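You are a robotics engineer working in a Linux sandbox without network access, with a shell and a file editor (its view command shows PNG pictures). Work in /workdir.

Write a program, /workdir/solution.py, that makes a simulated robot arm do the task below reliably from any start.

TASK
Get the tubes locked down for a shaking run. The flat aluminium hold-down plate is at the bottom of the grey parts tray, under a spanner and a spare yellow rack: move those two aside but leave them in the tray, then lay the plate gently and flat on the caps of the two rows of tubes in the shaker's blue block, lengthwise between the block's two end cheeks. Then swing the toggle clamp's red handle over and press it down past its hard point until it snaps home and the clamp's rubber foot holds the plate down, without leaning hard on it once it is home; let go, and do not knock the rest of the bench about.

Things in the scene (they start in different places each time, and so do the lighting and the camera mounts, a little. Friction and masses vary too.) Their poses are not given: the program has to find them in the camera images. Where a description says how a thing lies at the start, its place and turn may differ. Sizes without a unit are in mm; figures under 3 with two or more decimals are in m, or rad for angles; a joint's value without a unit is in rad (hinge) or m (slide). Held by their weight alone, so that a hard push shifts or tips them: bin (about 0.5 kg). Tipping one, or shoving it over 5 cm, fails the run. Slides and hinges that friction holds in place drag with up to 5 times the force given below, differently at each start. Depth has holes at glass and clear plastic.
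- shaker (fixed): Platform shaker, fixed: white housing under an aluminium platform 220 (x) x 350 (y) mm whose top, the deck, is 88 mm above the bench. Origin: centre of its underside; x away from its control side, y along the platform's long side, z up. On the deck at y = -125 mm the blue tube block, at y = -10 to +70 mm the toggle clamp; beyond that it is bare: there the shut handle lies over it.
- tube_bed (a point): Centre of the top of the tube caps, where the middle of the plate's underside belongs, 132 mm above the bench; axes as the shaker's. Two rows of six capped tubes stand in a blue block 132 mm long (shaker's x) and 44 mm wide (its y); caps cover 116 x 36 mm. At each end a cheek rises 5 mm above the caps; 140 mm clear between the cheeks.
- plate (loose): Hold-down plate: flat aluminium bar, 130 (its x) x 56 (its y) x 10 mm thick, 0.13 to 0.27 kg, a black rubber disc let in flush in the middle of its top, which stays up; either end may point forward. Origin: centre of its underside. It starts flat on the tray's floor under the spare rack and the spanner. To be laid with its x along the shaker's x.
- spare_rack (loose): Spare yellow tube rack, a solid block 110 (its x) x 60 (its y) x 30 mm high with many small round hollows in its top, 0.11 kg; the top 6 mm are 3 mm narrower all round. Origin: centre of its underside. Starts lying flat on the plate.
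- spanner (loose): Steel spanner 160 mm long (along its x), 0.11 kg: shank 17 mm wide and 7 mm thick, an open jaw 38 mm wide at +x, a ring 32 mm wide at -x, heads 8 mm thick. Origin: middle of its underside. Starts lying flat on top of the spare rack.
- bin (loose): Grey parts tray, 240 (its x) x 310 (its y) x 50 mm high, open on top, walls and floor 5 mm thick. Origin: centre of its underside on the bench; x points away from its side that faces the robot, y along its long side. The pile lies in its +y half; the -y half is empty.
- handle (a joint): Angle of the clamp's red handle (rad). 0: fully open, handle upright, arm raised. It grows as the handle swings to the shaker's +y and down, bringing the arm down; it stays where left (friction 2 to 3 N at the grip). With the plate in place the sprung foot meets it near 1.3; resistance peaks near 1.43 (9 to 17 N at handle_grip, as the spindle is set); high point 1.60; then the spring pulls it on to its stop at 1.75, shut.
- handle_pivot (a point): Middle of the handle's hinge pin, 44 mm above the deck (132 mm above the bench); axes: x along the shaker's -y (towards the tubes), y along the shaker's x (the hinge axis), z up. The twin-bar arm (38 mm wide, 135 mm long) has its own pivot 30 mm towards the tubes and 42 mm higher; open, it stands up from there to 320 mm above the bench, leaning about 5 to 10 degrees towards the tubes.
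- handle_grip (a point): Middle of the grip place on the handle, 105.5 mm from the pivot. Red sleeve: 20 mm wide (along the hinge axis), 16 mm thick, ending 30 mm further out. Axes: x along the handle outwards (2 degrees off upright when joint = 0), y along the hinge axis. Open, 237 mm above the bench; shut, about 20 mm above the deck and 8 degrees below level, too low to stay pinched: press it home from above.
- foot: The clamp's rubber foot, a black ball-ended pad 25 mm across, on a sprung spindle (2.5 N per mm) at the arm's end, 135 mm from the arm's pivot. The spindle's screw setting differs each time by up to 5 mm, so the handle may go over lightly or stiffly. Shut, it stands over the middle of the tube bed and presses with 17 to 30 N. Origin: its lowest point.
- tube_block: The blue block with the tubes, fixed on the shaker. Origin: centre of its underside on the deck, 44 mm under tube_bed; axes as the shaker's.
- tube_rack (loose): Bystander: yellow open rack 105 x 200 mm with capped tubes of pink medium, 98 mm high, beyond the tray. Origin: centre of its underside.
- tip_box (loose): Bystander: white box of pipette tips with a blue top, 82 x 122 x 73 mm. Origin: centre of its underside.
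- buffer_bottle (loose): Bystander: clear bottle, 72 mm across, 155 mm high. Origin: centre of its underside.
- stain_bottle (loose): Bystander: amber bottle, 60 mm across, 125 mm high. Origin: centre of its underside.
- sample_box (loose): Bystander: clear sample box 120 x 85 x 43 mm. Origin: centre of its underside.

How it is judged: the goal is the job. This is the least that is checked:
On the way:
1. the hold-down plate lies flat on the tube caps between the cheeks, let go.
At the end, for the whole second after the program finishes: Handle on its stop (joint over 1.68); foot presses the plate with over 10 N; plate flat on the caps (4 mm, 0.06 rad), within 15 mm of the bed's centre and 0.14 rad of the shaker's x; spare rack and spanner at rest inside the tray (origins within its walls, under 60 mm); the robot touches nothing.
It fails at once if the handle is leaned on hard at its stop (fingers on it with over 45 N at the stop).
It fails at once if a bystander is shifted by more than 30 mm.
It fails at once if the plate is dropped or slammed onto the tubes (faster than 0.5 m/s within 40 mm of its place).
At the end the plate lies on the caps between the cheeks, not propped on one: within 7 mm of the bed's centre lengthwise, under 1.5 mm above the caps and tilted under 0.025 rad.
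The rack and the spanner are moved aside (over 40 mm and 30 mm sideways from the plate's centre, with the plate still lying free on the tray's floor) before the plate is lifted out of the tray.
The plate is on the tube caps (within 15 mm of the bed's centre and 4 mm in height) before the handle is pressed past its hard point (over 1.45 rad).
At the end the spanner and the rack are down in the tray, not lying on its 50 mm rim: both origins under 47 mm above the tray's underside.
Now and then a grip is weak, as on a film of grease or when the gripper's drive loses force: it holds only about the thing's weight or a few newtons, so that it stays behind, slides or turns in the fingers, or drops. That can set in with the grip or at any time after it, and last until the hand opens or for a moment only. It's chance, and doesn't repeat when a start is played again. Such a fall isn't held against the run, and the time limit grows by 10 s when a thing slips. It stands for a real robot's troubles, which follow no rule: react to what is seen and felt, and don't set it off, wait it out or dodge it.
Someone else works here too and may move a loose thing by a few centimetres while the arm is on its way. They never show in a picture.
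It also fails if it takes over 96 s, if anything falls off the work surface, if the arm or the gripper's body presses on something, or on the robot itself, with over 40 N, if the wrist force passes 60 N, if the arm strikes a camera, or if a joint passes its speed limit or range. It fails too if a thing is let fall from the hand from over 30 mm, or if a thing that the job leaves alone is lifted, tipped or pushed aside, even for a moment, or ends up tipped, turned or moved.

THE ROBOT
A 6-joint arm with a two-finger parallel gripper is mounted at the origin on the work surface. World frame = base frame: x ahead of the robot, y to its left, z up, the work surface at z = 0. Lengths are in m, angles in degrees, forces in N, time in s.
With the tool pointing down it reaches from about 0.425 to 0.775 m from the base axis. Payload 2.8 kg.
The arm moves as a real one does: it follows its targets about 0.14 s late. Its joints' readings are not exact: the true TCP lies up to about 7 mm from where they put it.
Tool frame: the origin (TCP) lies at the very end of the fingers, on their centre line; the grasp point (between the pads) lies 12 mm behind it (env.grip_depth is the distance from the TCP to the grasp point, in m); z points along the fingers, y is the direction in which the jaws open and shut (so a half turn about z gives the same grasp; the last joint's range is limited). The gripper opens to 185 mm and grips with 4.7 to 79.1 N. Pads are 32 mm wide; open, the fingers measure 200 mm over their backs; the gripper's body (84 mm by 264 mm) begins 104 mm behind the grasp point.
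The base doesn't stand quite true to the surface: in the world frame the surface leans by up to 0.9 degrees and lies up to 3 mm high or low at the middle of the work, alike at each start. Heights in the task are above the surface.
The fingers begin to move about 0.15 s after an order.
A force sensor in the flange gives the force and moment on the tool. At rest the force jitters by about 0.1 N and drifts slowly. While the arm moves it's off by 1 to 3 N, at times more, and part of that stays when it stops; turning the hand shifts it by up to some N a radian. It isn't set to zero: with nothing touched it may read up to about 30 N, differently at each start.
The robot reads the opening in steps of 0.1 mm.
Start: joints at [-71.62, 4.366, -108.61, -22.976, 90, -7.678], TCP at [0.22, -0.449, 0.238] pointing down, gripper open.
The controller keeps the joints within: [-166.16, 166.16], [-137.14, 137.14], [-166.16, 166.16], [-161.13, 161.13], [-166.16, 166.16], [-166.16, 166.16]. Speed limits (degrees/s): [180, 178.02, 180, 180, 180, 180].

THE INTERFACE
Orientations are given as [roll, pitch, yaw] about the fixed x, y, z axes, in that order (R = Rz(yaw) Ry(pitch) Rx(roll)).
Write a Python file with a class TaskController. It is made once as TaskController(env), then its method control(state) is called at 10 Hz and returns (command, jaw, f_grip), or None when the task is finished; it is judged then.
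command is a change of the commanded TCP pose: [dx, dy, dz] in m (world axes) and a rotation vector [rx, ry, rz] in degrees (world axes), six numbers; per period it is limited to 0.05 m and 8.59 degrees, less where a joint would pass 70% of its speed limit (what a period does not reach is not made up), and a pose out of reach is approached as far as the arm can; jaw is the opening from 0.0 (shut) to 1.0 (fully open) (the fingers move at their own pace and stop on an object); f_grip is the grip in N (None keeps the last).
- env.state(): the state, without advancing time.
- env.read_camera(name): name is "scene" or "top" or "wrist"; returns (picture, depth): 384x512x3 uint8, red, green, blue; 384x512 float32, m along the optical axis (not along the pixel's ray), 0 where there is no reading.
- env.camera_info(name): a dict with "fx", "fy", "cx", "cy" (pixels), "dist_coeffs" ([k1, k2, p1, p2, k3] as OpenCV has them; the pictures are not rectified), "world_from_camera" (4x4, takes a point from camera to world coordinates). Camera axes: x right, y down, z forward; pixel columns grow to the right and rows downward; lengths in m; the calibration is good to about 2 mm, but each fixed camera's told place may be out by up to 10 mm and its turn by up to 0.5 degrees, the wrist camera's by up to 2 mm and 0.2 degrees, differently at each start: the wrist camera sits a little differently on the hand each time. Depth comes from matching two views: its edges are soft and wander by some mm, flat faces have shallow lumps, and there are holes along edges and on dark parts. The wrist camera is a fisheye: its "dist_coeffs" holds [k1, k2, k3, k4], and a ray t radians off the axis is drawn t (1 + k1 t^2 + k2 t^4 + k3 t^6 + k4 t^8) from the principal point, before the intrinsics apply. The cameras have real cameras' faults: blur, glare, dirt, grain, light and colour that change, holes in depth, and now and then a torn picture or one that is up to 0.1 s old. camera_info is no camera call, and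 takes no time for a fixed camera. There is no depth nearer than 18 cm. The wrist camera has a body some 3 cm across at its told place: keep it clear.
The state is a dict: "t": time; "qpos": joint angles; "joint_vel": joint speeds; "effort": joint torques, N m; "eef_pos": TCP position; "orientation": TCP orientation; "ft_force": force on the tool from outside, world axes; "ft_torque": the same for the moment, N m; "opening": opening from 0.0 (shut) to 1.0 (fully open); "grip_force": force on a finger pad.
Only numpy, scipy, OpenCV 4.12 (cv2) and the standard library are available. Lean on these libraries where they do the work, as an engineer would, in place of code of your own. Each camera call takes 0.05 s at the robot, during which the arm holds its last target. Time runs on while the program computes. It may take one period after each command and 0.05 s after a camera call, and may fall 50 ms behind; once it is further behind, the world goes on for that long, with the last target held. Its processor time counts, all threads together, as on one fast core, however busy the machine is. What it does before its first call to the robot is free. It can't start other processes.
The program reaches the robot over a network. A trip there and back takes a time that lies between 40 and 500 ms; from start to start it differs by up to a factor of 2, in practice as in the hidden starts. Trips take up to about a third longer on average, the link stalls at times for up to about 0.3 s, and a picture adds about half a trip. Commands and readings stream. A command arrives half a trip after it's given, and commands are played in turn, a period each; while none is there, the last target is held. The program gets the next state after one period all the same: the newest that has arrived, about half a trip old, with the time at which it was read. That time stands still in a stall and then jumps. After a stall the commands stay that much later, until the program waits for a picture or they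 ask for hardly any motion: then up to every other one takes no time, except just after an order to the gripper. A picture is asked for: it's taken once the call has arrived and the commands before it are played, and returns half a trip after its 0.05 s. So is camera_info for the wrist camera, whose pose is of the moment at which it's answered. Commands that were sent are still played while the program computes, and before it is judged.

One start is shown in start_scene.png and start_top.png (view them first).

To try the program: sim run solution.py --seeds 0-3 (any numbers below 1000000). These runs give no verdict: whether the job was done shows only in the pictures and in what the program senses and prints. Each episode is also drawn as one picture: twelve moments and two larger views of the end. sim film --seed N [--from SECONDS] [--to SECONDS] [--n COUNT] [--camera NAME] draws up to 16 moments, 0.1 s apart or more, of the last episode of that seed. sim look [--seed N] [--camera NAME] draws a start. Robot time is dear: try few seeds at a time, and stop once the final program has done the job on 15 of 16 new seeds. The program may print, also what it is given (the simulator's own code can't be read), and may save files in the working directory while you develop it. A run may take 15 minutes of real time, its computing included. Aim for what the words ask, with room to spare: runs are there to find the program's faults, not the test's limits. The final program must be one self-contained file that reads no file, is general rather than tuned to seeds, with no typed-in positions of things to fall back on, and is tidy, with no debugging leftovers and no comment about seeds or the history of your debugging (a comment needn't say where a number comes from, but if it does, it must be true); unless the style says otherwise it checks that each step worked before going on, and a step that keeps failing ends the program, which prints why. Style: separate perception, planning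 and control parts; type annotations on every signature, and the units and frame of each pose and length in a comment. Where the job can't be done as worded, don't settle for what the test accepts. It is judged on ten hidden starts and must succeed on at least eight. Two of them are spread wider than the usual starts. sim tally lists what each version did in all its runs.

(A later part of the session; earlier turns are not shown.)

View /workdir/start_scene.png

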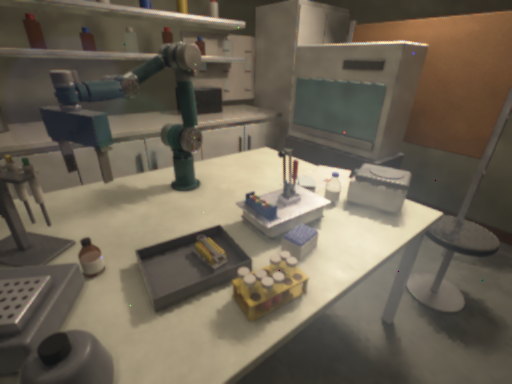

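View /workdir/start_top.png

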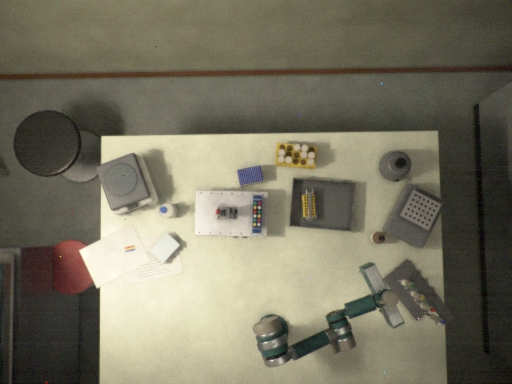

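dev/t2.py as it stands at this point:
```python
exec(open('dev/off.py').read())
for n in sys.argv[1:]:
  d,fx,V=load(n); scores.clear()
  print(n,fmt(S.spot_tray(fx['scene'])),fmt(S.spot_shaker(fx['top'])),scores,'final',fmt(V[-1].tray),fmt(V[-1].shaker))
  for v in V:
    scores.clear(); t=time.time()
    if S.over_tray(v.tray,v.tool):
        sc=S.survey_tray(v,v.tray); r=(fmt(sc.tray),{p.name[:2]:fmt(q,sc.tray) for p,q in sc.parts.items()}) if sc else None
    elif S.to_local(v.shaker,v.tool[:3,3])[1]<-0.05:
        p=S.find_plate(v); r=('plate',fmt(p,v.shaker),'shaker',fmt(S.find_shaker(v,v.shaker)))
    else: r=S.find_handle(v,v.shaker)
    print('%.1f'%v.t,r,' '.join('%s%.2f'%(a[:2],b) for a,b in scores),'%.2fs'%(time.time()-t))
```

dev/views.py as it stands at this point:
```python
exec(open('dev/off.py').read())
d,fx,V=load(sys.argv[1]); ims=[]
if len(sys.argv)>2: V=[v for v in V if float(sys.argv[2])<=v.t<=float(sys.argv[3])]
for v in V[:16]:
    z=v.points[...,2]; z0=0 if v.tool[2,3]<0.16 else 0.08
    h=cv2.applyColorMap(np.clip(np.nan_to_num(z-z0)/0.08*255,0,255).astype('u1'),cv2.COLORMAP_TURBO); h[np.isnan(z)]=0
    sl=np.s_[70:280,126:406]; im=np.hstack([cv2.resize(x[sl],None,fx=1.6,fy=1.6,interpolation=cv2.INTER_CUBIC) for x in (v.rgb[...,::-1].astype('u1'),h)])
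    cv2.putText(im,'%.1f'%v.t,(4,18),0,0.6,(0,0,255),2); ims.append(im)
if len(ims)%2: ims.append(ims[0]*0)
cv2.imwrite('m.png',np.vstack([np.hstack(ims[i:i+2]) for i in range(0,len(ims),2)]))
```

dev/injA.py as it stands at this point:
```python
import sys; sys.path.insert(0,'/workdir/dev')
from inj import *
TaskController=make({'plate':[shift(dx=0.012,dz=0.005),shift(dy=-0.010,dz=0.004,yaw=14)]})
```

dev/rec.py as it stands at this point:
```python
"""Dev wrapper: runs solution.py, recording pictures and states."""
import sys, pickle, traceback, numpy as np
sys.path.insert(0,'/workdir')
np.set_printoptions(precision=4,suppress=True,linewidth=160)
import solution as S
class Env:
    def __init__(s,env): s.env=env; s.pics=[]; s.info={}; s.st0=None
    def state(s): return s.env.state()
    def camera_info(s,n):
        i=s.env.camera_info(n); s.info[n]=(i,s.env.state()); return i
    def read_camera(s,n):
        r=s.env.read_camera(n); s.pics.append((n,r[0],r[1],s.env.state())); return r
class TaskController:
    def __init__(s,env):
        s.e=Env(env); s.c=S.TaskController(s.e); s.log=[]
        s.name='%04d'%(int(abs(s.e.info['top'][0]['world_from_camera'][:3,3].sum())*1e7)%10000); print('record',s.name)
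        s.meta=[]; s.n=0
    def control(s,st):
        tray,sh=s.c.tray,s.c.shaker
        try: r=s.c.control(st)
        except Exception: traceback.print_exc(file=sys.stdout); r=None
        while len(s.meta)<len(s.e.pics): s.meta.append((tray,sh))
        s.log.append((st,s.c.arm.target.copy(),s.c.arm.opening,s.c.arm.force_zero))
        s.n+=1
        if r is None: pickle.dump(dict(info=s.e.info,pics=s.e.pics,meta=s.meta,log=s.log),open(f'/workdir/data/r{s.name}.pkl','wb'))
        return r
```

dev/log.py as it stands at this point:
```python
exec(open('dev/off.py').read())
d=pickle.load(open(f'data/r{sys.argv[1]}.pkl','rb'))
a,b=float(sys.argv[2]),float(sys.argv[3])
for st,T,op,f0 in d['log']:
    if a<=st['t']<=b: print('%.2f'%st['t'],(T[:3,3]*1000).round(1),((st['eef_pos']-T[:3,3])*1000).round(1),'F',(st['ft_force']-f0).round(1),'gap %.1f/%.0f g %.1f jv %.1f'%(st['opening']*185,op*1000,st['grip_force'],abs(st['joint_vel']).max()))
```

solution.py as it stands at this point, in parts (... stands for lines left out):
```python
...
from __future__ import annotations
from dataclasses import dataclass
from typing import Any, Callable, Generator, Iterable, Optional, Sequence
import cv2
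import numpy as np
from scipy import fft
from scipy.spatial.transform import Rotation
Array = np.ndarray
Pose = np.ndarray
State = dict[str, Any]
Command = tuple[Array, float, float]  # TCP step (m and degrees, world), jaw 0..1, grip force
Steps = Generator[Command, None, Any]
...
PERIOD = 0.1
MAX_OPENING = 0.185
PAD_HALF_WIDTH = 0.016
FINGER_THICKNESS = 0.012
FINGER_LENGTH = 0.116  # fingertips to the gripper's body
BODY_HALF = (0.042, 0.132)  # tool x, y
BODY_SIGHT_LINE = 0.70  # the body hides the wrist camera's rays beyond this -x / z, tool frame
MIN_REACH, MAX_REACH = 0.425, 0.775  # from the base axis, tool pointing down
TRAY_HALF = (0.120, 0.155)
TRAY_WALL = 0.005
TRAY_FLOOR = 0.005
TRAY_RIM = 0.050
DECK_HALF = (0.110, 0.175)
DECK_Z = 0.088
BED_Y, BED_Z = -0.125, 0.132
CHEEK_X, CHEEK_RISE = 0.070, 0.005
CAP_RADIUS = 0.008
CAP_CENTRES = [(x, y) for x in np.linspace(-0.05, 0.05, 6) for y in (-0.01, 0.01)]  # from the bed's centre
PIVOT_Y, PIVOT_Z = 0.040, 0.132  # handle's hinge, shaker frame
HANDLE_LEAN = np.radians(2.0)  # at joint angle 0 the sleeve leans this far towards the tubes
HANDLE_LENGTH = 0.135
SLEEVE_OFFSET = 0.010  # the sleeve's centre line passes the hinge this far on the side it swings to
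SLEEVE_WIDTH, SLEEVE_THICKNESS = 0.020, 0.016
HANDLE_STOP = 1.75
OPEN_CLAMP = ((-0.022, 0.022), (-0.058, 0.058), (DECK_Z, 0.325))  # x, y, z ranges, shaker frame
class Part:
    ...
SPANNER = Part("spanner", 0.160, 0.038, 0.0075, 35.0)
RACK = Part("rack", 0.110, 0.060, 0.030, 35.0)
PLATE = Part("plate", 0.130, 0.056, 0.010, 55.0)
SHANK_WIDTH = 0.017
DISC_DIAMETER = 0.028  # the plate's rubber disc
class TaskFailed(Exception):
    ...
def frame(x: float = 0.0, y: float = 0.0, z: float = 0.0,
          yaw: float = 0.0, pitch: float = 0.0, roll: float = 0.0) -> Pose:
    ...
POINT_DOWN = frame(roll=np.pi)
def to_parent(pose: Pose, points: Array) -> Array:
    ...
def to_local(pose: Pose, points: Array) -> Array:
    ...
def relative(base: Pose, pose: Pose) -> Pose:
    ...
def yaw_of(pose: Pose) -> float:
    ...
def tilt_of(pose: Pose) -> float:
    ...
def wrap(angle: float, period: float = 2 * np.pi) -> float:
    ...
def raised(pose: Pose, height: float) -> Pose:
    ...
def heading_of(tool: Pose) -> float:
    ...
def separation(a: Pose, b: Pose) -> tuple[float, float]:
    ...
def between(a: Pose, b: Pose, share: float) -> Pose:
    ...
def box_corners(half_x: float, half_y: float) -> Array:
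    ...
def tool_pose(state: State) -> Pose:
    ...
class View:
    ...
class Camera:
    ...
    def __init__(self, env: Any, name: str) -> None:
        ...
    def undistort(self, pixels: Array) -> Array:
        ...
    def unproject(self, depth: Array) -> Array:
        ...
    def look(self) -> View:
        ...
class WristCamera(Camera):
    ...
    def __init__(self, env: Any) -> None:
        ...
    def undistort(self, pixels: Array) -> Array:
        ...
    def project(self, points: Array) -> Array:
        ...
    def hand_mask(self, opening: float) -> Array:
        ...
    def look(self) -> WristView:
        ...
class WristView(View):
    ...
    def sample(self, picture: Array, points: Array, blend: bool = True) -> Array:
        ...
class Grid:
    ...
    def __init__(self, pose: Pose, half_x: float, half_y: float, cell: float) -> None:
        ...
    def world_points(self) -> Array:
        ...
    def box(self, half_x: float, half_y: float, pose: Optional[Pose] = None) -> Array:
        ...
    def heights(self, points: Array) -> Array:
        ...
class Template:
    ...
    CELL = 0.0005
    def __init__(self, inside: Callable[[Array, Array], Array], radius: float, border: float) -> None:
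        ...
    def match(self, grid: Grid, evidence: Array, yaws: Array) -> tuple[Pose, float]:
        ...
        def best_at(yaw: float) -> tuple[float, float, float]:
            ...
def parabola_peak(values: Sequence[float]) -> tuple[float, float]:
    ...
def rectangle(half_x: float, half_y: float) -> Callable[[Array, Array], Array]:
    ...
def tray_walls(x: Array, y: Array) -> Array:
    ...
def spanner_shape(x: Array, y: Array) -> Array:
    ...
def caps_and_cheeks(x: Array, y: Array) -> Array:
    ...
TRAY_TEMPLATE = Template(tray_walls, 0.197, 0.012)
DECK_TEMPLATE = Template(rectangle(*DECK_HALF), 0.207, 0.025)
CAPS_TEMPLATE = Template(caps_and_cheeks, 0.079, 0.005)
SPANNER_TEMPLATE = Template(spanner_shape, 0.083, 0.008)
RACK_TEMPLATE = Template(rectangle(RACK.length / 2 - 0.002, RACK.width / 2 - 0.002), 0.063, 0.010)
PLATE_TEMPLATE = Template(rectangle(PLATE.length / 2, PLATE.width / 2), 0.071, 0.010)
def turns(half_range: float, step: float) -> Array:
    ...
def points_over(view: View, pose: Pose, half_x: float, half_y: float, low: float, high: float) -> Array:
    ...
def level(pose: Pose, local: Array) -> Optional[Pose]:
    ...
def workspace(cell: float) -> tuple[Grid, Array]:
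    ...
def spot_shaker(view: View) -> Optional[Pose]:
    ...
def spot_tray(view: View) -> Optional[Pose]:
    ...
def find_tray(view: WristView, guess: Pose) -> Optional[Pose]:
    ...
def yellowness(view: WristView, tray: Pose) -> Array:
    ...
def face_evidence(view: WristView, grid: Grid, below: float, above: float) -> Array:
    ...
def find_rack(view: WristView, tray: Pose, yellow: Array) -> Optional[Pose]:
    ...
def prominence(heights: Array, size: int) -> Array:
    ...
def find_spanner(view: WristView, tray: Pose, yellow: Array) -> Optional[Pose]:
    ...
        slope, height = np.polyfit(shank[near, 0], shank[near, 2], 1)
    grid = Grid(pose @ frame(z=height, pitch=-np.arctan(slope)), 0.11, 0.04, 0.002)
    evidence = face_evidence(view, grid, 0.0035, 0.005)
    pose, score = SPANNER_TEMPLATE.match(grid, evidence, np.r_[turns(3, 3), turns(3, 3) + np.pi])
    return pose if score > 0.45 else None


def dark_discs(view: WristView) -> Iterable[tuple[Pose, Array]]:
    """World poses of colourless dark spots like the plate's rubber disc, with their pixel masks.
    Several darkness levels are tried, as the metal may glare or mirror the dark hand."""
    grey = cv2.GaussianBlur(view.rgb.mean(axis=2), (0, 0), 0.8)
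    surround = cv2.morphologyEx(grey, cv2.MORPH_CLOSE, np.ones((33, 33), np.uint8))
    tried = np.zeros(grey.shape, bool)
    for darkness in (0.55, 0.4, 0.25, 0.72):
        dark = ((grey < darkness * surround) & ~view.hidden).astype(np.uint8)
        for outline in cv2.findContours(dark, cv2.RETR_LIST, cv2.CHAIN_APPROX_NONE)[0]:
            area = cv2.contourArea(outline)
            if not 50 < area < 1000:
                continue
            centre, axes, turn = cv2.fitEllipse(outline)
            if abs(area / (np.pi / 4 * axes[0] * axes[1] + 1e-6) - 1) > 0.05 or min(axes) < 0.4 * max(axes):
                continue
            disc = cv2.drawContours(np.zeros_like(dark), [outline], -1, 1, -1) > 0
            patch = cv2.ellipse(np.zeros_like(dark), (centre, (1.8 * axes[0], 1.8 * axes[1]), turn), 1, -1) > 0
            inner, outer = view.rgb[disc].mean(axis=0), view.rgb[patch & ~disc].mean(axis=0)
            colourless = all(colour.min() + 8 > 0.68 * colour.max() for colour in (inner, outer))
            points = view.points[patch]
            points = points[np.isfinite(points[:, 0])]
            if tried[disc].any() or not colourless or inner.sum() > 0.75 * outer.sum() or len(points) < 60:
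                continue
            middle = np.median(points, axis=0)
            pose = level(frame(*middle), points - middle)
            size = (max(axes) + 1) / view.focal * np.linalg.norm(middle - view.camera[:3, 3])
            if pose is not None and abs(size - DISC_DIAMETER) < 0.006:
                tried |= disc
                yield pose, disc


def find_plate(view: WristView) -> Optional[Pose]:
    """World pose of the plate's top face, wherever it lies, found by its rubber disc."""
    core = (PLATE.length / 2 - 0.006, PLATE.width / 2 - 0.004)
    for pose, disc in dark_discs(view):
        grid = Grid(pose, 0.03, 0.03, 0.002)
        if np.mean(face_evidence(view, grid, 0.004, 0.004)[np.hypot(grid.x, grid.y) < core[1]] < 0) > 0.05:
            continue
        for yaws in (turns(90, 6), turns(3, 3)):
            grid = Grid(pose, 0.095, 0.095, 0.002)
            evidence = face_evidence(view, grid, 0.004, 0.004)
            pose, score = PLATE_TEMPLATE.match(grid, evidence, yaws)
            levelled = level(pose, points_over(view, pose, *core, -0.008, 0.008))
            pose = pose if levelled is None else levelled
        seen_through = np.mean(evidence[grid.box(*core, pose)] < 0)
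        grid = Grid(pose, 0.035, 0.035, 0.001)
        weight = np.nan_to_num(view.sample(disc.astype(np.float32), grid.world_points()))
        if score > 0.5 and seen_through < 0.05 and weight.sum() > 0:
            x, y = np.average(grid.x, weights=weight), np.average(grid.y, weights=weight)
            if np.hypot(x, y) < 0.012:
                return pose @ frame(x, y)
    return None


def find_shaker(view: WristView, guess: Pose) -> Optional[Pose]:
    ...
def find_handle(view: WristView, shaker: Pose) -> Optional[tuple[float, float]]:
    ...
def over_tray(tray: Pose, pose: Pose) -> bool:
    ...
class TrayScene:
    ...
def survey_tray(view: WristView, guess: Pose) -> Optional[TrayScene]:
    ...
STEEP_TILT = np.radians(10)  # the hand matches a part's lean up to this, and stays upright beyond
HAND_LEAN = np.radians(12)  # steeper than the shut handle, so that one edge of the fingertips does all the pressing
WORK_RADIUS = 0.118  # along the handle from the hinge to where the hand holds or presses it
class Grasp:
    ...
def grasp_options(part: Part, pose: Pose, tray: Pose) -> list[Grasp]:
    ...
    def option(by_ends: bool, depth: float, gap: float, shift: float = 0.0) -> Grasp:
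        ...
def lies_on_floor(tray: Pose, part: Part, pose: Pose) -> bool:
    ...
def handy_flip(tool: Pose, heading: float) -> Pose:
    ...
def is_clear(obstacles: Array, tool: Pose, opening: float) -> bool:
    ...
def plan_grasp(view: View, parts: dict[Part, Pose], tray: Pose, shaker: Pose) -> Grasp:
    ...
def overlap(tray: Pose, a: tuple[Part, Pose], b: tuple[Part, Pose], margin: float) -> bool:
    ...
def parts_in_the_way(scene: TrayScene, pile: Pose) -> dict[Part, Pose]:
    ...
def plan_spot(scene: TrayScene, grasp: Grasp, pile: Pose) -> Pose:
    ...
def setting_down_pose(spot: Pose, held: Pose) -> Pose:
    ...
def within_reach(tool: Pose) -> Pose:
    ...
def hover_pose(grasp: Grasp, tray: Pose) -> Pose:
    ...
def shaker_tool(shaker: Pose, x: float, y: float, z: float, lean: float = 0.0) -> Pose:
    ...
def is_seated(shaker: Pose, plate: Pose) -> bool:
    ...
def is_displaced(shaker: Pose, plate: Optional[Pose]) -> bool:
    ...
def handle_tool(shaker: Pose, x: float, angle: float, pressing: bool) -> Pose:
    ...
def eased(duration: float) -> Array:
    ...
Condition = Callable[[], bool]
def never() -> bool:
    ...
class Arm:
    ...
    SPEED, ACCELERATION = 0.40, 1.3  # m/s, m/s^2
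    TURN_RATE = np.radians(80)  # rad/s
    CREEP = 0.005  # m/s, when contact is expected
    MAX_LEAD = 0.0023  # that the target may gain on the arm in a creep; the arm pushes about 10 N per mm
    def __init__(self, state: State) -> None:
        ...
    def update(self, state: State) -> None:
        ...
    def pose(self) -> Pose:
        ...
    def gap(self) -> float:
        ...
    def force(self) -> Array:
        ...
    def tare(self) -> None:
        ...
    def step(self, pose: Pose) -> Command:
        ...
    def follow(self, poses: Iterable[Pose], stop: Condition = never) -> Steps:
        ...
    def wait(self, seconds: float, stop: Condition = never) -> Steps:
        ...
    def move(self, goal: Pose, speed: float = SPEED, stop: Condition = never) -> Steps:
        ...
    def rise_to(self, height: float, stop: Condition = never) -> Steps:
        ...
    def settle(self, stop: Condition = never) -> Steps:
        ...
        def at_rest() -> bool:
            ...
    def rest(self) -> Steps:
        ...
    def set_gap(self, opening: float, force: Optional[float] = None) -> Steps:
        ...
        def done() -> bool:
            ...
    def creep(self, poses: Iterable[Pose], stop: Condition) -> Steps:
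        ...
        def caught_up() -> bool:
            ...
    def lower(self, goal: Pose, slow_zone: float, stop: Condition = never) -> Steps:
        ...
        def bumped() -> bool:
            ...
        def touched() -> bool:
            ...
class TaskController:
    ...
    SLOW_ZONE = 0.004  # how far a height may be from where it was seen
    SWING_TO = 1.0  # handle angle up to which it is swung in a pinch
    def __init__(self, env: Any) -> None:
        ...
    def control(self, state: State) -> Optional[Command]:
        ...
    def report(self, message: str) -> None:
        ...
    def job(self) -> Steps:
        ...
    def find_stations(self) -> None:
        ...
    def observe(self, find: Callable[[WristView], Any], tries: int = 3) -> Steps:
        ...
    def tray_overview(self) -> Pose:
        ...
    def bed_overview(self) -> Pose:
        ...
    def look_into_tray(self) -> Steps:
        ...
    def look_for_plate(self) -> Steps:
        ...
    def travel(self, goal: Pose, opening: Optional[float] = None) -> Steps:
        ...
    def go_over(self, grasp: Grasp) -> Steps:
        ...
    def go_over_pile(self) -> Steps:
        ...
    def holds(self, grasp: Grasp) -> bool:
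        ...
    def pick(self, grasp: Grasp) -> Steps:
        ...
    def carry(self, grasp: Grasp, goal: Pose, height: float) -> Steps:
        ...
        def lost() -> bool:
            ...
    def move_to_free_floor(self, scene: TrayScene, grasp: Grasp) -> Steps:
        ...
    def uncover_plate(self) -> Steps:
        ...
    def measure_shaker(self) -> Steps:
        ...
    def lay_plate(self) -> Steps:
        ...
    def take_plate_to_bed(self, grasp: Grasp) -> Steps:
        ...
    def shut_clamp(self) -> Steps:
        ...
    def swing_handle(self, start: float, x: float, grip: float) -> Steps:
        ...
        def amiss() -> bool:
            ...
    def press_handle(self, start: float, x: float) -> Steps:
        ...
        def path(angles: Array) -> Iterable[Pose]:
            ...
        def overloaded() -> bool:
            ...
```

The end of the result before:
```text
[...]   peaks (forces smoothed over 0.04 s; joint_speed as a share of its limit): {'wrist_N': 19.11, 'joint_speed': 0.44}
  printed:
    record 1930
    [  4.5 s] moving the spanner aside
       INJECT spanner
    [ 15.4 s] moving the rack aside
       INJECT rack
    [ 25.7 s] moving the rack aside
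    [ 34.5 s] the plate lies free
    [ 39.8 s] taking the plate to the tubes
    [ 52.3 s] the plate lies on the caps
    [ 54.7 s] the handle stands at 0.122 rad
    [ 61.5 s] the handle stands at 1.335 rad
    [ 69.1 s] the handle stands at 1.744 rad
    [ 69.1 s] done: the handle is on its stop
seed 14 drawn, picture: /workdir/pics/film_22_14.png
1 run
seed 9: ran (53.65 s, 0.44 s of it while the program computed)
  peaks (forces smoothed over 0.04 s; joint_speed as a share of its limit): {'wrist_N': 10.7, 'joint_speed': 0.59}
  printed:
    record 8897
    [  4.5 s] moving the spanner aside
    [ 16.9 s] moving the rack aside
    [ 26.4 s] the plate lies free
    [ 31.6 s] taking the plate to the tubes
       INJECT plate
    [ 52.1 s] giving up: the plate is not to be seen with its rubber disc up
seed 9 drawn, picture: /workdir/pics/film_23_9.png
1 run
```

```bash
cd /workdir; sim film --seed 13 --from 33 --to 50 --n 16 --camera wrist; python3 dev/t2.py 1930 | cut -c1-260; python3 dev/views.py 8897 36 60
```

View /workdir/m.png

```text
picture: /workdir/pics/part_1_13.png
1930 (497.7 -256.1 0.0 yaw -8.0 tilt 0.0) (502.8 176.0 0.0 yaw 5.5 tilt 0.0) [('TRAY', 0.44), ('DECK', 0.86)] final (503.8 -260.9 2.1 yaw -7.6 tilt 1.1) (513.3 170.4 1.5 yaw 4.8 tilt 1.1)
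2.3 ('(502.8 -261.8 2.1 yaw -7.6 tilt 1.0)', {'sp': '(-18.1 66.2 52.1 yaw -6.1 tilt 0.1)', 'ra': '(-18.4 57.0 45.2 yaw 7.5 tilt 0.5)'}) TR0.53 SP0.58 SP0.67 RA0.61 0.31s
4.0 ('(502.7 -261.2 1.1 yaw -7.6 tilt 1.0)', {'sp': '(-18.8 66.4 52.2 yaw -6.6 tilt 0.2)'}) TR0.52 SP0.51 SP0.62 RA0.39 0.30s
15.0 ('(503.9 -259.9 2.0 yaw -7.5 tilt 1.1)', {'sp': '(-8.7 -13.9 13.0 yaw 6.1 tilt 0.0)', 'ra': '(-17.4 55.9 45.1 yaw 7.7 tilt 0.3)'}) TR0.51 SP0.79 SP0.79 RA0.89 0.25s
23.9 ('(504.1 -260.2 2.1 yaw -7.4 tilt 1.1)', {'ra': '(-14.0 19.9 45.0 yaw 0.3 tilt 2.8)'}) TR0.58 SP0.23 RA0.86 0.27s
25.2 ('(503.9 -261.0 1.9 yaw -7.5 tilt 1.1)', {'ra': '(-15.0 19.5 45.0 yaw -0.3 tilt 2.9)'}) TR0.42 SP0.20 RA0.89 0.25s
34.1 ('(503.8 -260.9 2.1 yaw -7.6 tilt 1.1)', {'sp': '(-8.8 -14.0 13.1 yaw 6.6 tilt 0.0)', 'ra': '(9.4 -75.2 35.1 yaw 0.6 tilt 0.1)', 'pl': '(-11.0 53.1 15.2 yaw 8.6 tilt 0.2)'}) TR0.42 SP0.79 SP0.78 RA0.87 PL0.91 PL0.92 0.31s
36.8 ('plate', '(-37.9 -379.1 16.9 yaw -4.0 tilt 1.3)', 'shaker', '(513.3 170.4 1.5 yaw 4.8 tilt 1.1)') PL0.93 PL0.93 CA0.66 0.15s
39.4 ('(503.7 -260.3 1.4 yaw -7.5 tilt 1.1)', {'sp': '(-8.7 -14.0 13.0 yaw 6.2 tilt 0.1)', 'ra': '(9.2 -75.3 35.2 yaw 0.2 tilt 0.1)', 'pl': '(-11.1 52.7 15.1 yaw 8.3 tilt 0.1)'}) TR0.55 SP0.79 SP0.81 RA0.90 PL0.93 PL0.93 0.30s
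45.3 None TR0.26 0.07s
52.0 ('plate', '(1.1 -125.7 142.5 yaw -0.0 tilt 0.1)', 'shaker', 'None') PL0.84 PL0.84 CA0.12 0.13s
54.4 (0.12210685064637969, 0.0008706080308547521)  0.01s
61.2 (1.3349258972624671, 0.0006831292108642993)  0.01s
68.8 (1.7435329920869171, 0.0008331378046521525)  0.01s
```

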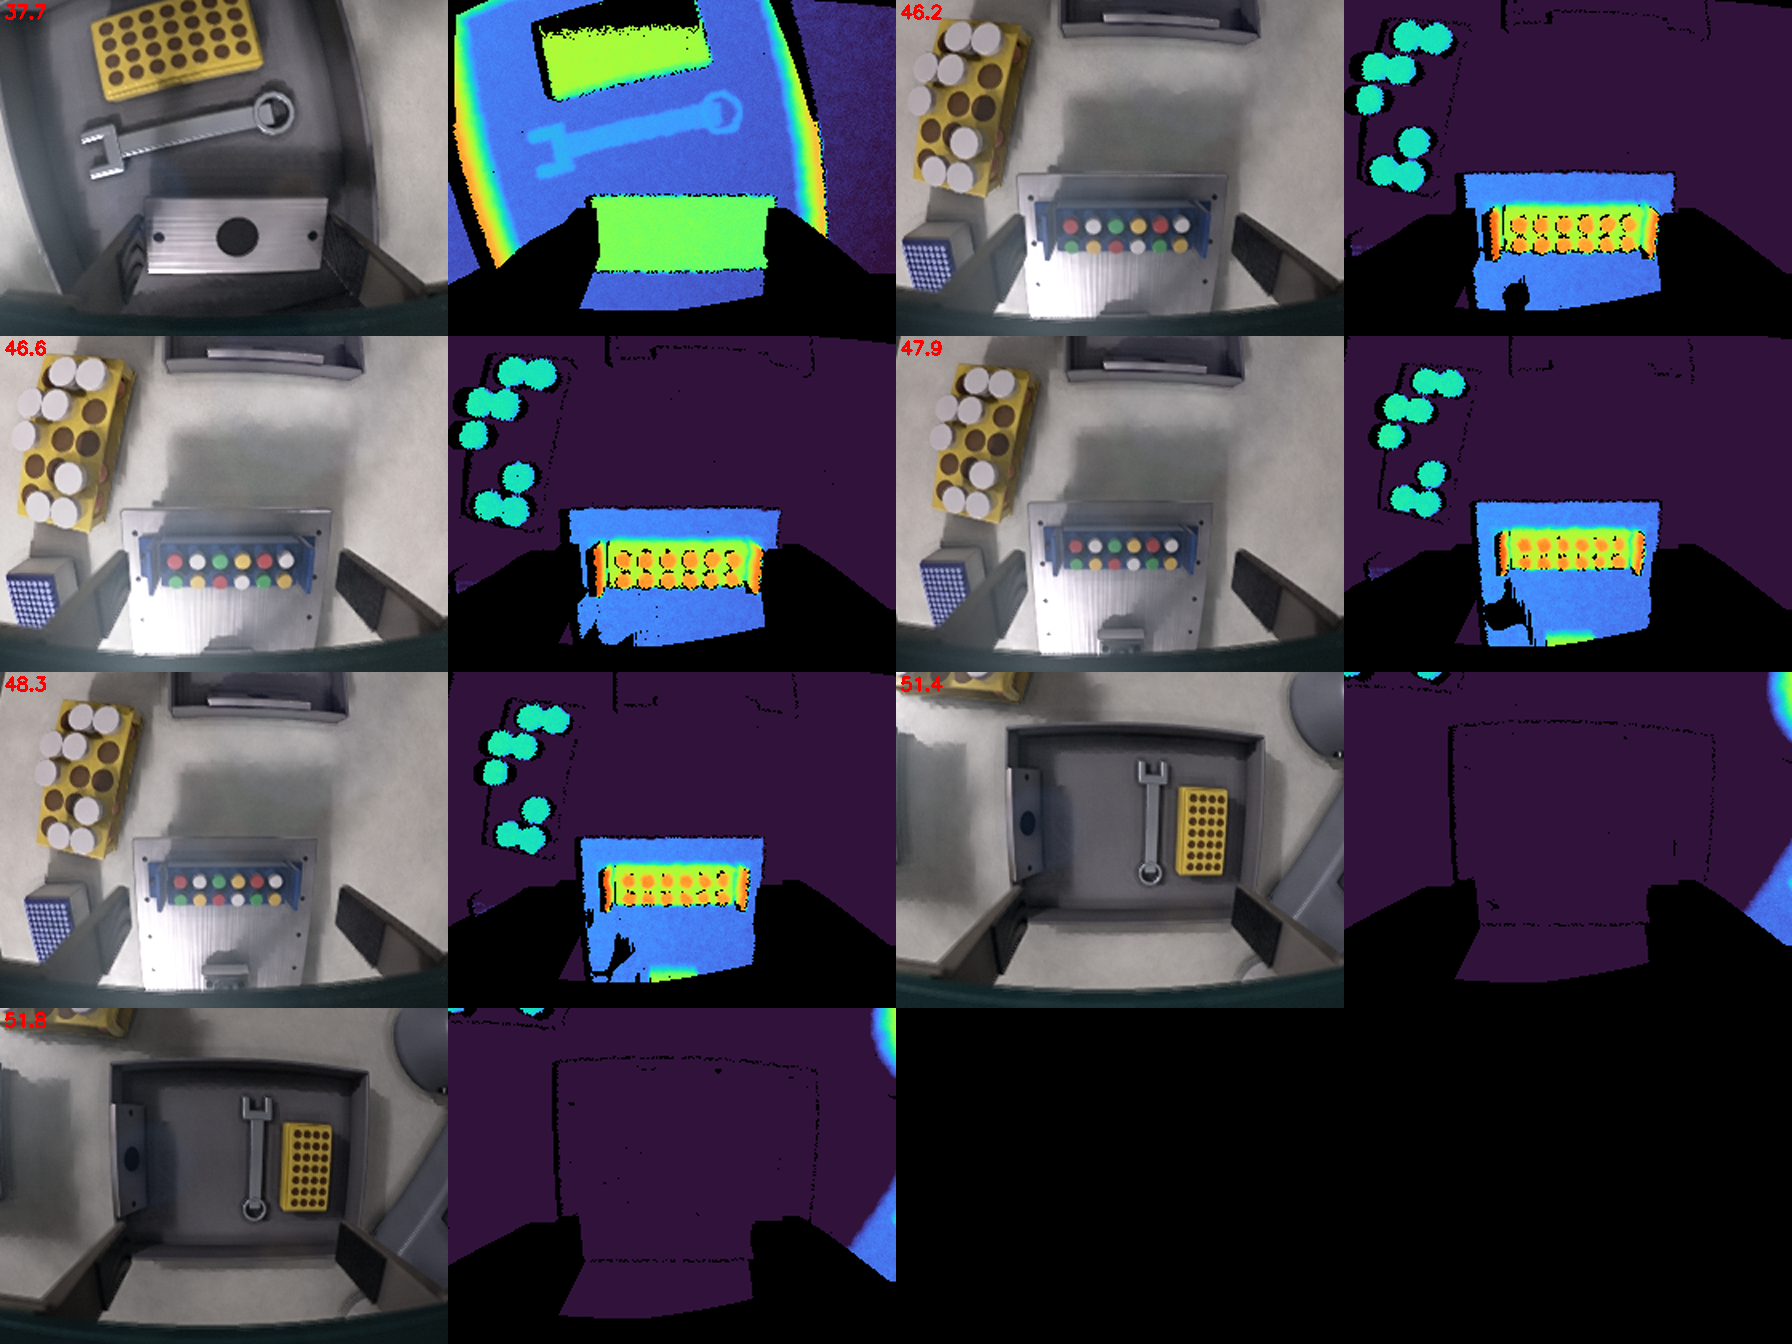

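View /workdir/pics/part_1_13.png

```bash
cd /workdir; cp data/r8897.pkl data/rlean.pkl; sed -i 's/        if r is None: pickle/        if st["t"]>getattr(s,"tmax",94): r=None\n        if r is None: pickle/' dev/rec.py; cat > dev/short.py <<'E'
import sys; sys.path.insert(0,'/workdir/dev')
import rec
class TaskController(rec.TaskController): tmax=50
E
sim run dev/short.py --seeds 13; python3 dev/log.py 6292 32 41 | cut -c1-110
```

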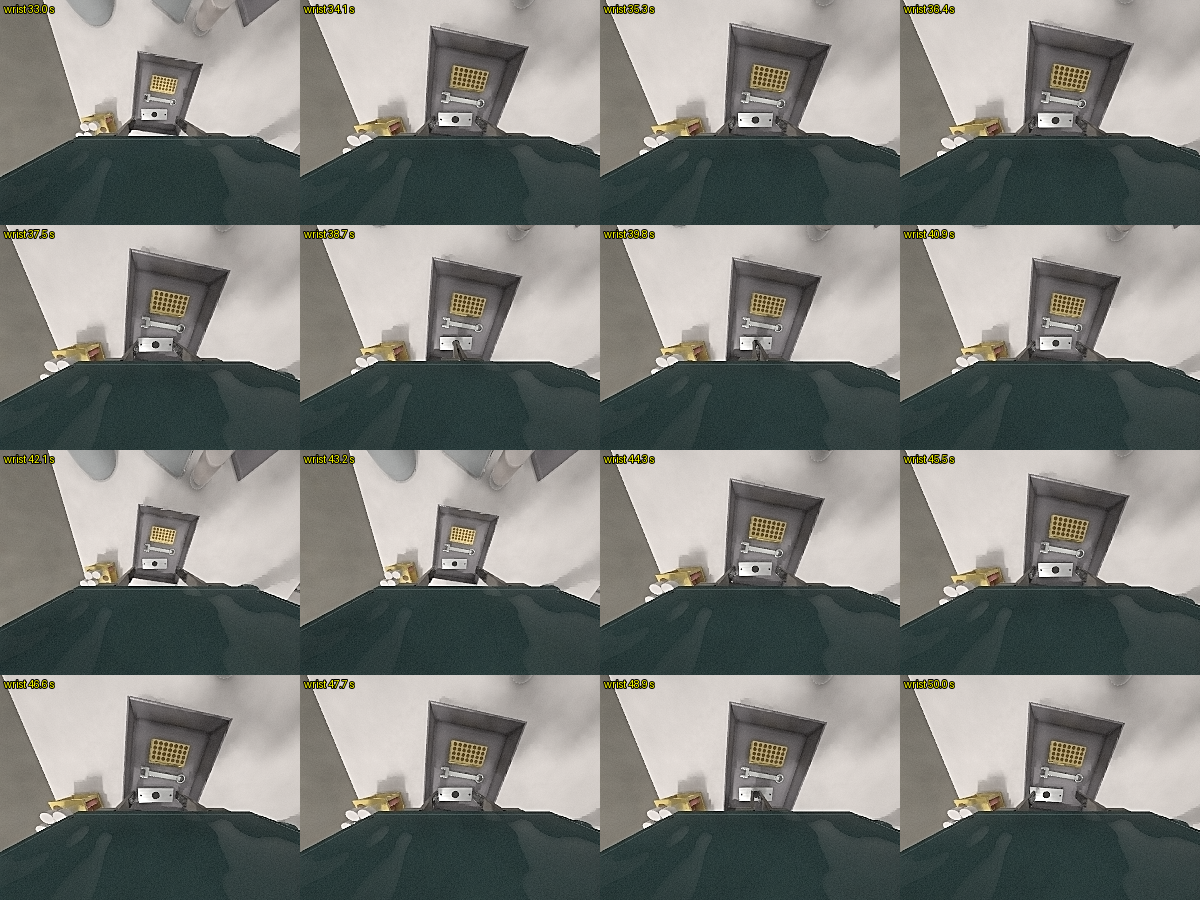

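```text
seed 13: ran (51.48 s, 0.62 s of it while the program computed)
  peaks (forces smoothed over 0.04 s; joint_speed as a share of its limit): {'wrist_N': 19.0, 'joint_speed': 0.45}
  printed:
    record 6292
    [  4.6 s] moving the spanner aside
    [ 17.3 s] moving the rack aside
    [ 27.3 s] the plate lies free
    [ 32.5 s] taking the plate to the tubes
    [ 46.0 s] the plate lies on the caps
    [ 48.3 s] the handle stands at 0.064 rad
seed 13 drawn, picture: /workdir/pics/film_24_13.png
1 run
32.36 [ 577.6 -205.4  101.1] [ 0.5 -0.5  0.9] F [ 0.1 -0.6  0.8] gap 154.1/154 g 0.0 jv 0.1
32.46 [ 577.6 -205.4  101.1] [ 0.5 -0.5  0.8] F [ 0.  -0.5  0.6] gap 154.1/154 g 0.0 jv 0.0
32.56 [ 577.6 -205.4  101.1] [ 0.4 -0.5  0.8] F [ 0.3 -0.4  0.7] gap 154.1/154 g 0.0 jv 0.7
32.66 [ 577.6 -205.4  100.3] [ 0.2 -0.4  1.4] F [0. 0. 0.] gap 154.1/154 g 0.0 jv 0.4
32.76 [ 577.6 -205.4   97.8] [ 0.1 -0.4  3.7] F [-0.2  0.1  0.5] gap 154.1/154 g 0.0 jv 0.2
32.86 [ 577.6 -205.4   93.8] [ 0.2 -0.5  7.8] F [0.3 0.  0.3] gap 154.1/154 g 0.0 jv 0.9
32.95 [ 577.6 -205.4   88.5] [ 0.4 -0.6 12.9] F [-0.3  0.4  1. ] gap 154.1/154 g 0.0 jv 2.9
33.06 [ 577.6 -205.4   81.9] [ 0.4 -0.6 16.9] F [-0.4  0.2  1.1] gap 154.1/154 g 0.0 jv 5.5
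33.16 [ 577.6 -205.4   74.4] [ 0.3 -0.6 20.2] F [-0.3  0.7  0.2] gap 154.1/154 g 0.0 jv 8.1
33.25 [ 577.6 -205.4   66.3] [ 0.3 -0.5 23.4] F [-0.6  0.3  0.2] gap 154.1/154 g 0.0 jv 10.1
33.36 [ 577.6 -205.4   57.8] [ 0.2 -0.5 24.8] F [-0.2 -0.3 -0.5] gap 154.1/154 g 0.0 jv 12.0
33.46 [ 577.6 -205.4   49.4] [ 0.2 -0.5 25.8] F [-1.1  0.1  0.1] gap 154.1/154 g 0.0 jv 13.3
33.56 [ 577.6 -205.4   41.3] [ 0.1 -0.5 25.9] F [-0.3  0.1  0.1] gap 154.1/154 g 0.0 jv 14.0
33.66 [ 577.6 -205.4   33.8] [ 0.1 -0.5 25. ] F [-0.  -0.1 -0.6] gap 154.1/154 g 0.0 jv 13.8
33.75 [ 577.6 -205.4   27.2] [ 0.  -0.4 24.1] F [-0.3  0.7  0.1] gap 154.1/154 g 0.0 jv 13.4
33.85 [ 577.6 -205.4   21.8] [ 0.1 -0.5 21.8] F [-0.4  0.3  0.9] gap 154.1/154 g 0.0 jv 12.7
33.96 [ 577.6 -205.4   17.8] [ 0.1 -0.5 17.8] F [-0.2  0.5  0.4] gap 154.1/154 g 0.0 jv 11.4
34.05 [ 577.6 -205.4   15.4] [ 0.  -0.4 14.1] F [-0.3  0.2 -0.2] gap 154.1/154 g 0.0 jv 9.9
34.16 [ 577.6 -205.4   14.6] [ 0.  -0.4  9. ] F [-0.7  0.4  0.2] gap 154.1/154 g 0.0 jv 7.7
34.26 [ 577.6 -205.4   14.6] [ 0.  -0.4  4.9] F [-0.8  0.9  0. ] gap 154.1/154 g 0.0 jv 5.4
34.35 [ 577.6 -205.4   14.6] [ 0.  -0.4  2.5] F [-1.   0.6 -0.2] gap 154.1/154 g 0.0 jv 3.1
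34.46 [ 577.6 -205.4   14.6] [ 0.1 -0.5  1.2] F [-0.9  0.4  0.1] gap 154.1/154 g 0.0 jv 1.1
34.56 [ 577.6 -205.4   14.1] [ 0.2 -0.5  1.6] F [0. 0. 0.] gap 154.1/154 g 0.0 jv 0.4
34.66 [ 577.6 -205.4   13.6] [ 0.3 -0.6  2.1] F [ 0.  -0.1  0.3] gap 154.1/154 g 0.0 jv 0.1
34.75 [ 577.6 -205.4   13.1] [ 0.3 -0.6  2.5] F [-0.2  0.   0.1] gap 154.1/154 g 0.0 jv 0.4
34.86 [ 577.6 -205.4   12.6] [ 0.4 -0.6  2.6] F [0.2 0.  0.1] gap 154.1/154 g 0.0 jv 0.7
34.96 [ 577.6 -205.4   12.1] [ 0.4 -0.6  2.6] F [ 0.3 -0.1  0.3] gap 154.1/154 g 0.0 jv 0.8
35.06 [ 577.6 -205.4   11.6] [ 0.1 -0.5  2.4] F [ 0.5  0.1 -0.3] gap 154.1/154 g 0.0 jv 0.8
35.16 [ 577.6 -205.4   11.1] [-0.  -0.4  2.2] F [0.3 0.2 0. ] gap 154.1/154 g 0.0 jv 0.9
35.26 [ 577.6 -205.4   10.6] [ 0.1 -0.4  2.3] F [0.3 0.1 0. ] gap 154.1/154 g 0.0 jv 0.8
35.35 [ 577.6 -205.4   10.1] [ 0.1 -0.5  2.4] F [ 0.2 -0.1 -0. ] gap 154.1/154 g 0.0 jv 0.7
35.46 [ 577.6 -205.4    9.6] [ 0.2 -0.5  2.4] F [ 0.5 -0.1 -0.2] gap 154.1/154 g 0.0 jv 0.7
35.56 [ 577.6 -205.4    9.1] [ 0.2 -0.5  2.4] F [0.3 0.2 0.3] gap 154.1/154 g 0.0 jv 0.8
35.65 [ 577.6 -205.4    8.6] [ 0.3 -0.6  2.5] F [0.4 0.  0.1] gap 154.1/154 g 0.0 jv 0.7
35.76 [ 577.6 -205.4    8.1] [ 0.2 -0.5  2.4] F [ 0.4 -0.1  0.4] gap 154.1/154 g 0.0 jv 0.7
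35.85 [ 577.6 -205.4    7.6] [-0.  -0.4  2.3] F [ 0.5 -0.   0.1] gap 154.1/154 g 0.0 jv 0.8
35.95 [ 577.6 -205.4    7.1] [ 0.  -0.4  2.3] F [ 0.8 -0.2  0.1] gap 154.1/154 g 0.0 jv 0.7
36.06 [ 577.6 -205.4    6.6] [ 0.1 -0.5  2.3] F [ 0.7 -0.5  0.1] gap 154.1/154 g 0.0 jv 0.7
36.15 [ 577.6 -205.4    6.1] [ 0.1 -0.5  2.4] F [ 0.7 -0.4  0.2] gap 154.1/154 g 0.0 jv 0.7
36.26 [ 577.6 -205.4    6.1] [ 0.2 -0.5  1.9] F [ 0.8 -0.2  0.1] gap 154.1/154 g 0.0 jv 0.8
36.36 [ 577.6 -205.4    7.6] [ 0.3 -0.5  0. ] F [-1.3  0.1  3. ] gap 153.9/154 g 1.6 jv 1.3
36.46 [ 577.6 -205.4   10.1] [ 0.5 -0.6 -2.6] F [-1.6  0.4  4.6] gap 153.9/154 g 2.5 jv 0.3
36.56 [ 577.6 -205.4   12.6] [ 0.5 -0.6 -5.1] F [-1.9  0.7  5. ] gap 153.9/154 g 2.7 jv 0.0
36.66 [ 577.6 -205.4   12.6] [ 0.5 -0.6 -5.1] F [-1.5  0.6  4.8] gap 153.9/154 g 2.5 jv 0.2
36.76 [ 577.6 -205.4   12.6] [-0.2 -0.2 -4.6] F [ 0.3  0.  -0.6] gap 153.9/154 g 0.0 jv 5.3
36.85 [ 577.6 -205.4   12.6] [-0.4 -0.2 -2.4] F [ 0.6 -0.2 -0.4] gap 154.1/154 g 0.0 jv 3.3
36.96 [ 577.6 -205.4   12.6] [-0.2 -0.2 -0.5] F [ 0.5  0.3 -0.7] gap 154.1/154 g 0.0 jv 1.2
37.06 [ 577.6 -205.4   12.6] [-0.3 -0.2 -0.1] F [ 0.3 -0.1 -0.4] gap 154.1/0 g 0.0 jv 0.5
37.14 [ 577.6 -205.4   12.6] [-0.4 -0.2  0. ] F [ 0.5 -0.4 -0.4] gap 154.1/0 g 0.0 jv 0.2
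37.26 [ 577.6 -205.4   12.6] [-0.4 -0.2  0.2] F [ 0.4 -0.1 -0.7] gap 154.1/0 g 0.0 jv 0.1
37.35 [ 577.6 -205.4   12.6] [-0.4 -0.2  0.2] F [ 0.  -0.3 -0.5] gap 148.7/0 g 0.0 jv 0.1
37.46 [ 577.6 -205.4   12.6] [-0.3 -0.1  0.3] F [ 0.3 -0.4  0.4] gap 130.5/0 g 0.0 jv 1.2
37.56 [ 577.6 -205.4   12.6] [-0.4 -0.1  0.3] F [ 0.2  0.  -0.7] gap 129.4/0 g 55.0 jv 0.0
37.65 [ 577.6 -205.4   16.6] [-0.4 -0.1 -3.7] F [ 0.2  0.1 -0.6] gap 129.4/0 g 55.0 jv 0.0
37.76 [ 577.6 -205.4   24.6] [ -0.4  -0.1 -11.7] F [ 0.2  0.1 -0.6] gap 129.4/0 g 55.0 jv 0.0
37.85 [ 577.6 -205.4   28.6] [ -0.8   0.1 -15.5] F [ 0.3 -0.4 -2.6] gap 129.4/0 g 55.0 jv 3.9
37.95 [ 577.6 -205.4   28.6] [ -1.6   0.5 -12.9] F [ 0.1  0.  -3.2] gap 129.4/0 g 55.0 jv 8.4
38.06 [ 577.6 -205.4   28.6] [-0.8  0.1 -5.7] F [-0.5 -0.4 -2.3] gap 129.4/0 g 55.0 jv 8.4
38.15 [ 577.6 -205.4   28.6] [ 0.4 -0.5 -0.3] F [ 1.  -0.2 -1.9] gap 129.4/0 g 55.0 jv 4.1
38.26 [ 577.6 -205.4   28.6] [ 0.4 -0.5  1.1] F [ 0.7 -0.1 -2.1] gap 129.4/0 g 55.0 jv 1.4
38.34 [ 577.6 -205.4   28.6] [ 0.1 -0.4  0.8] F [ 0.5 -0.3 -2.5] gap 129.4/0 g 55.0 jv 0.3
38.81 [ 577.6 -205.4   33.7] [ 0.  -0.3 -4.4] F [ 0.7 -0.5 -2.8] gap 129.4/0 g 55.0 jv 0.1
38.90 [ 577.6 -205.4   48.2] [  0.2  -0.4 -18.8] F [ 0.8 -0.2 -2.6] gap 129.4/0 g 55.0 jv 0.5
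39.00 [ 577.6 -205.4   70. ] [ -0.1  -0.3 -40.3] F [ 1.  -0.4 -3.3] gap 129.4/0 g 55.0 jv 4.7
39.11 [ 577.6 -205.4   95.7] [ -1.    0.2 -61.4] F [ 1.   0.2 -4.1] gap 129.4/0 g 55.0 jv 15.6
39.20 [ 577.6 -205.4  121.4] [ -1.1   0.2 -75.6] F [-0.4  0.1 -3.2] gap 129.4/0 g 55.0 jv 26.9
39.31 [ 577.6 -205.4  143.1] [ -0.5  -0.1 -75.9] F [ 0.8  0.  -2.7] gap 129.4/0 g 55.0 jv 38.2
39.37 [ 577.6 -205.4  157.7] [ -0.2  -0.2 -76.4] F [ 0.3  1.3 -4.1] gap 129.4/0 g 55.0 jv 41.7
39.37 [ 577.6 -205.4  162.8] [ -0.2  -0.2 -81.5] F [ 0.3  1.3 -4.1] gap 129.4/0 g 55.0 jv 41.7
39.60 [ 577.4 -202.2  162.8] [  2.4  -4.6 -25.8] F [ 0.7 -0.3 -0.1] gap 129.4/0 g 55.0 jv 20.6
39.71 [ 576.7 -192.5  162.8] [  1.9 -13.7 -15.7] F [-0.  -0.3 -3.2] gap 129.4/0 g 55.0 jv 22.4
39.81 [ 575.6 -176.9  162.8] [  2.5 -29.1  -6.7] F [-0.1  0.7 -1.8] gap 129.4/0 g 55.0 jv 14.4
39.91 [ 574.1 -156.2  162.8] [  4.3 -49.9  -0. ] F [ 1.5 -0.1 -1.5] gap 129.4/0 g 55.0 jv 5.2
40.00 [ 572.3 -131.4  162.8] [  5.9 -73.1   2.1] F [-0.1 -1.5 -2.4] gap 129.4/0 g 55.0 jv 7.4
40.09 [ 570.4 -103.8  162.8] [  7.6 -93.    2.7] F [ 1.4 -1.5 -1.5] gap 129.4/0 g 55.0 jv 12.6
40.20 [568.3 -74.6 162.8] [   7.2 -104.7    0.7] F [ 0.   0.4 -1.6] gap 129.4/0 g 55.0 jv 18.5
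40.30 [566.2 -45.5 162.8] [   7.9 -113.4    0.5] F [ 1.1 -1.  -0.4] gap 129.4/0 g 55.0 jv 24.0
40.40 [564.2 -17.9 162.8] [   8.5 -117.     0.7] F [ 1.  -0.2 -1.6] gap 129.4/0 g 55.0 jv 28.5
40.51 [562.5   6.9 162.8] [   8.3 -112.5    0.8] F [-0.  -0.4 -3.3] gap 129.4/0 g 55.0 jv 32.1
40.60 [561.   27.6 162.8] [   8.  -107.1    0.8] F [ 0.1 -0.6 -2.1] gap 129.4/0 g 55.0 jv 33.8
40.70 [559.9  43.2 162.8] [  7.  -94.    0.8] F [ 0.9 -0.7 -1.2] gap 129.4/0 g 55.0 jv 33.8
40.81 [559.2  52.9 162.8] [  5.5 -73.9   0.8] F [ 0.5 -0.2 -3.1] gap 129.4/0 g 55.0 jv 31.8
40.90 [559.   56.1 162.8] [  4.  -54.5   0.8] F [ 1.6 -0.8 -1.6] gap 129.4/0 g 55.0 jv 28.4
```

```bash
cd /workdir; cat > dev/t4.py <<'E'
exec(open('dev/off.py').read())
import glob
out={}
for f in sorted(glob.glob('data/r*.pkl')):
    n=f[6:-4]; d,fx,V=load(n)
    for v in V:
        t=time.time(); p=S.find_plate(v); out[n,round(v.t,1)]=(p,time.time()-t,v.tray)
pickle.dump(out,open(sys.argv[1],'wb')); print(len(out),sum(o[0] is not None for o in out.values()),np.mean([o[1] for o in out.values()]))
if len(sys.argv)>2:
    old=pickle.load(open(sys.argv[2],'rb'))
    for k,(p,_,tr) in out.items():
        q=old[k][0]
        if (p is None)!=(q is None) or (p is not None and np.linalg.norm(p[:3,3]-q[:3,3])>0.0007): print(k,fmt(q,tr),'->',fmt(p,tr))
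E
python3 dev/t4.py /tmp/a.pkl
python3 - <<'E'
exec(open('dev/ed.py').read())
block("def dark_discs","def find_plate",'''def dark_discs(view: WristView) -> Iterable[tuple[Pose, Array]]:
    """World poses of colourless dark spots like the plate's rubber disc, with their pixel masks."""
    grey = cv2.GaussianBlur(view.rgb.mean(axis=2), (0, 0), 0.8).astype(np.uint8)
    regions, _ = cv2.MSER_create(3, 60, 1000, 0.3, 0.0).detectRegions(np.where(view.hidden, np.uint8(255), grey))
    tried = np.zeros(grey.shape, bool)
    for pixels in sorted(regions, key=len, reverse=True):
        cols, rows = pixels.T
        if tried[rows, cols].any():
            continue
        variances, directions = np.linalg.eigh(np.cov(pixels.T))
        minor, major = 4 * np.sqrt(np.abs(variances))  # axes of the ellipse with the same spread
        if minor < 0.3 * major or len(pixels) < 0.985 * np.pi / 4 * minor * major:
            continue
        disc = np.zeros(grey.shape, bool)
        disc[rows, cols] = True
        turn = np.degrees(np.arctan2(directions[1, 1], directions[0, 1]))
        halo = (tuple(pixels.mean(axis=0)), (1.7 * major, 1.7 * minor), turn)
        patch = cv2.ellipse(np.zeros_like(grey), halo, 1, -1) > 0
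        inner, outer = view.rgb[rows, cols].mean(axis=0), view.rgb[patch & ~disc].mean(axis=0)
        colourless = all(colour.min() + 8 > 0.68 * colour.max() for colour in (inner, outer))
        points = view.points[patch]
        points = points[np.isfinite(points[:, 0])]
        if not colourless or inner.sum() > 0.8 * outer.sum() or len(points) < 60:
            continue
        middle = np.median(points, axis=0)
        pose = level(frame(*middle), points - middle)
        size = major / view.focal * np.linalg.norm(middle - view.camera[:3, 3])
        if pose is not None and abs(size - DISC_DIAMETER) < 0.006:
            tried |= disc
            yield pose, disc


''')
save()
E
python3 dev/t4.py /tmp/b.pkl /tmp/a.pkl
```

```text
183 93 0.08217348036218862
183 93 0.10847827124465359
('0511', 44.9) (-22.7 281.2 142.3 yaw -14.8 tilt 0.8) -> (-21.8 280.8 142.3 yaw -14.6 tilt 0.7)
('3374', 47.4) (48.4 348.1 142.3 yaw -12.2 tilt 0.7) -> (49.3 347.9 142.3 yaw -12.4 tilt 0.7)
('6292', 45.7) (-38.0 325.6 143.7 yaw 3.6 tilt 0.2) -> (-38.7 325.7 143.7 yaw 3.6 tilt 0.2)
('9549', 36.1) (3.4 51.5 31.3 yaw 1.1 tilt 0.1) -> (3.6 50.8 31.3 yaw 1.2 tilt 0.1)
('9986', 25.4) (7.3 53.9 15.2 yaw 10.1 tilt 0.2) -> (7.6 53.1 15.2 yaw 10.2 tilt 0.2)
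('9986', 30.2) (6.4 53.3 14.5 yaw 9.7 tilt 0.2) -> (7.2 52.9 14.5 yaw 10.3 tilt 0.1)
```

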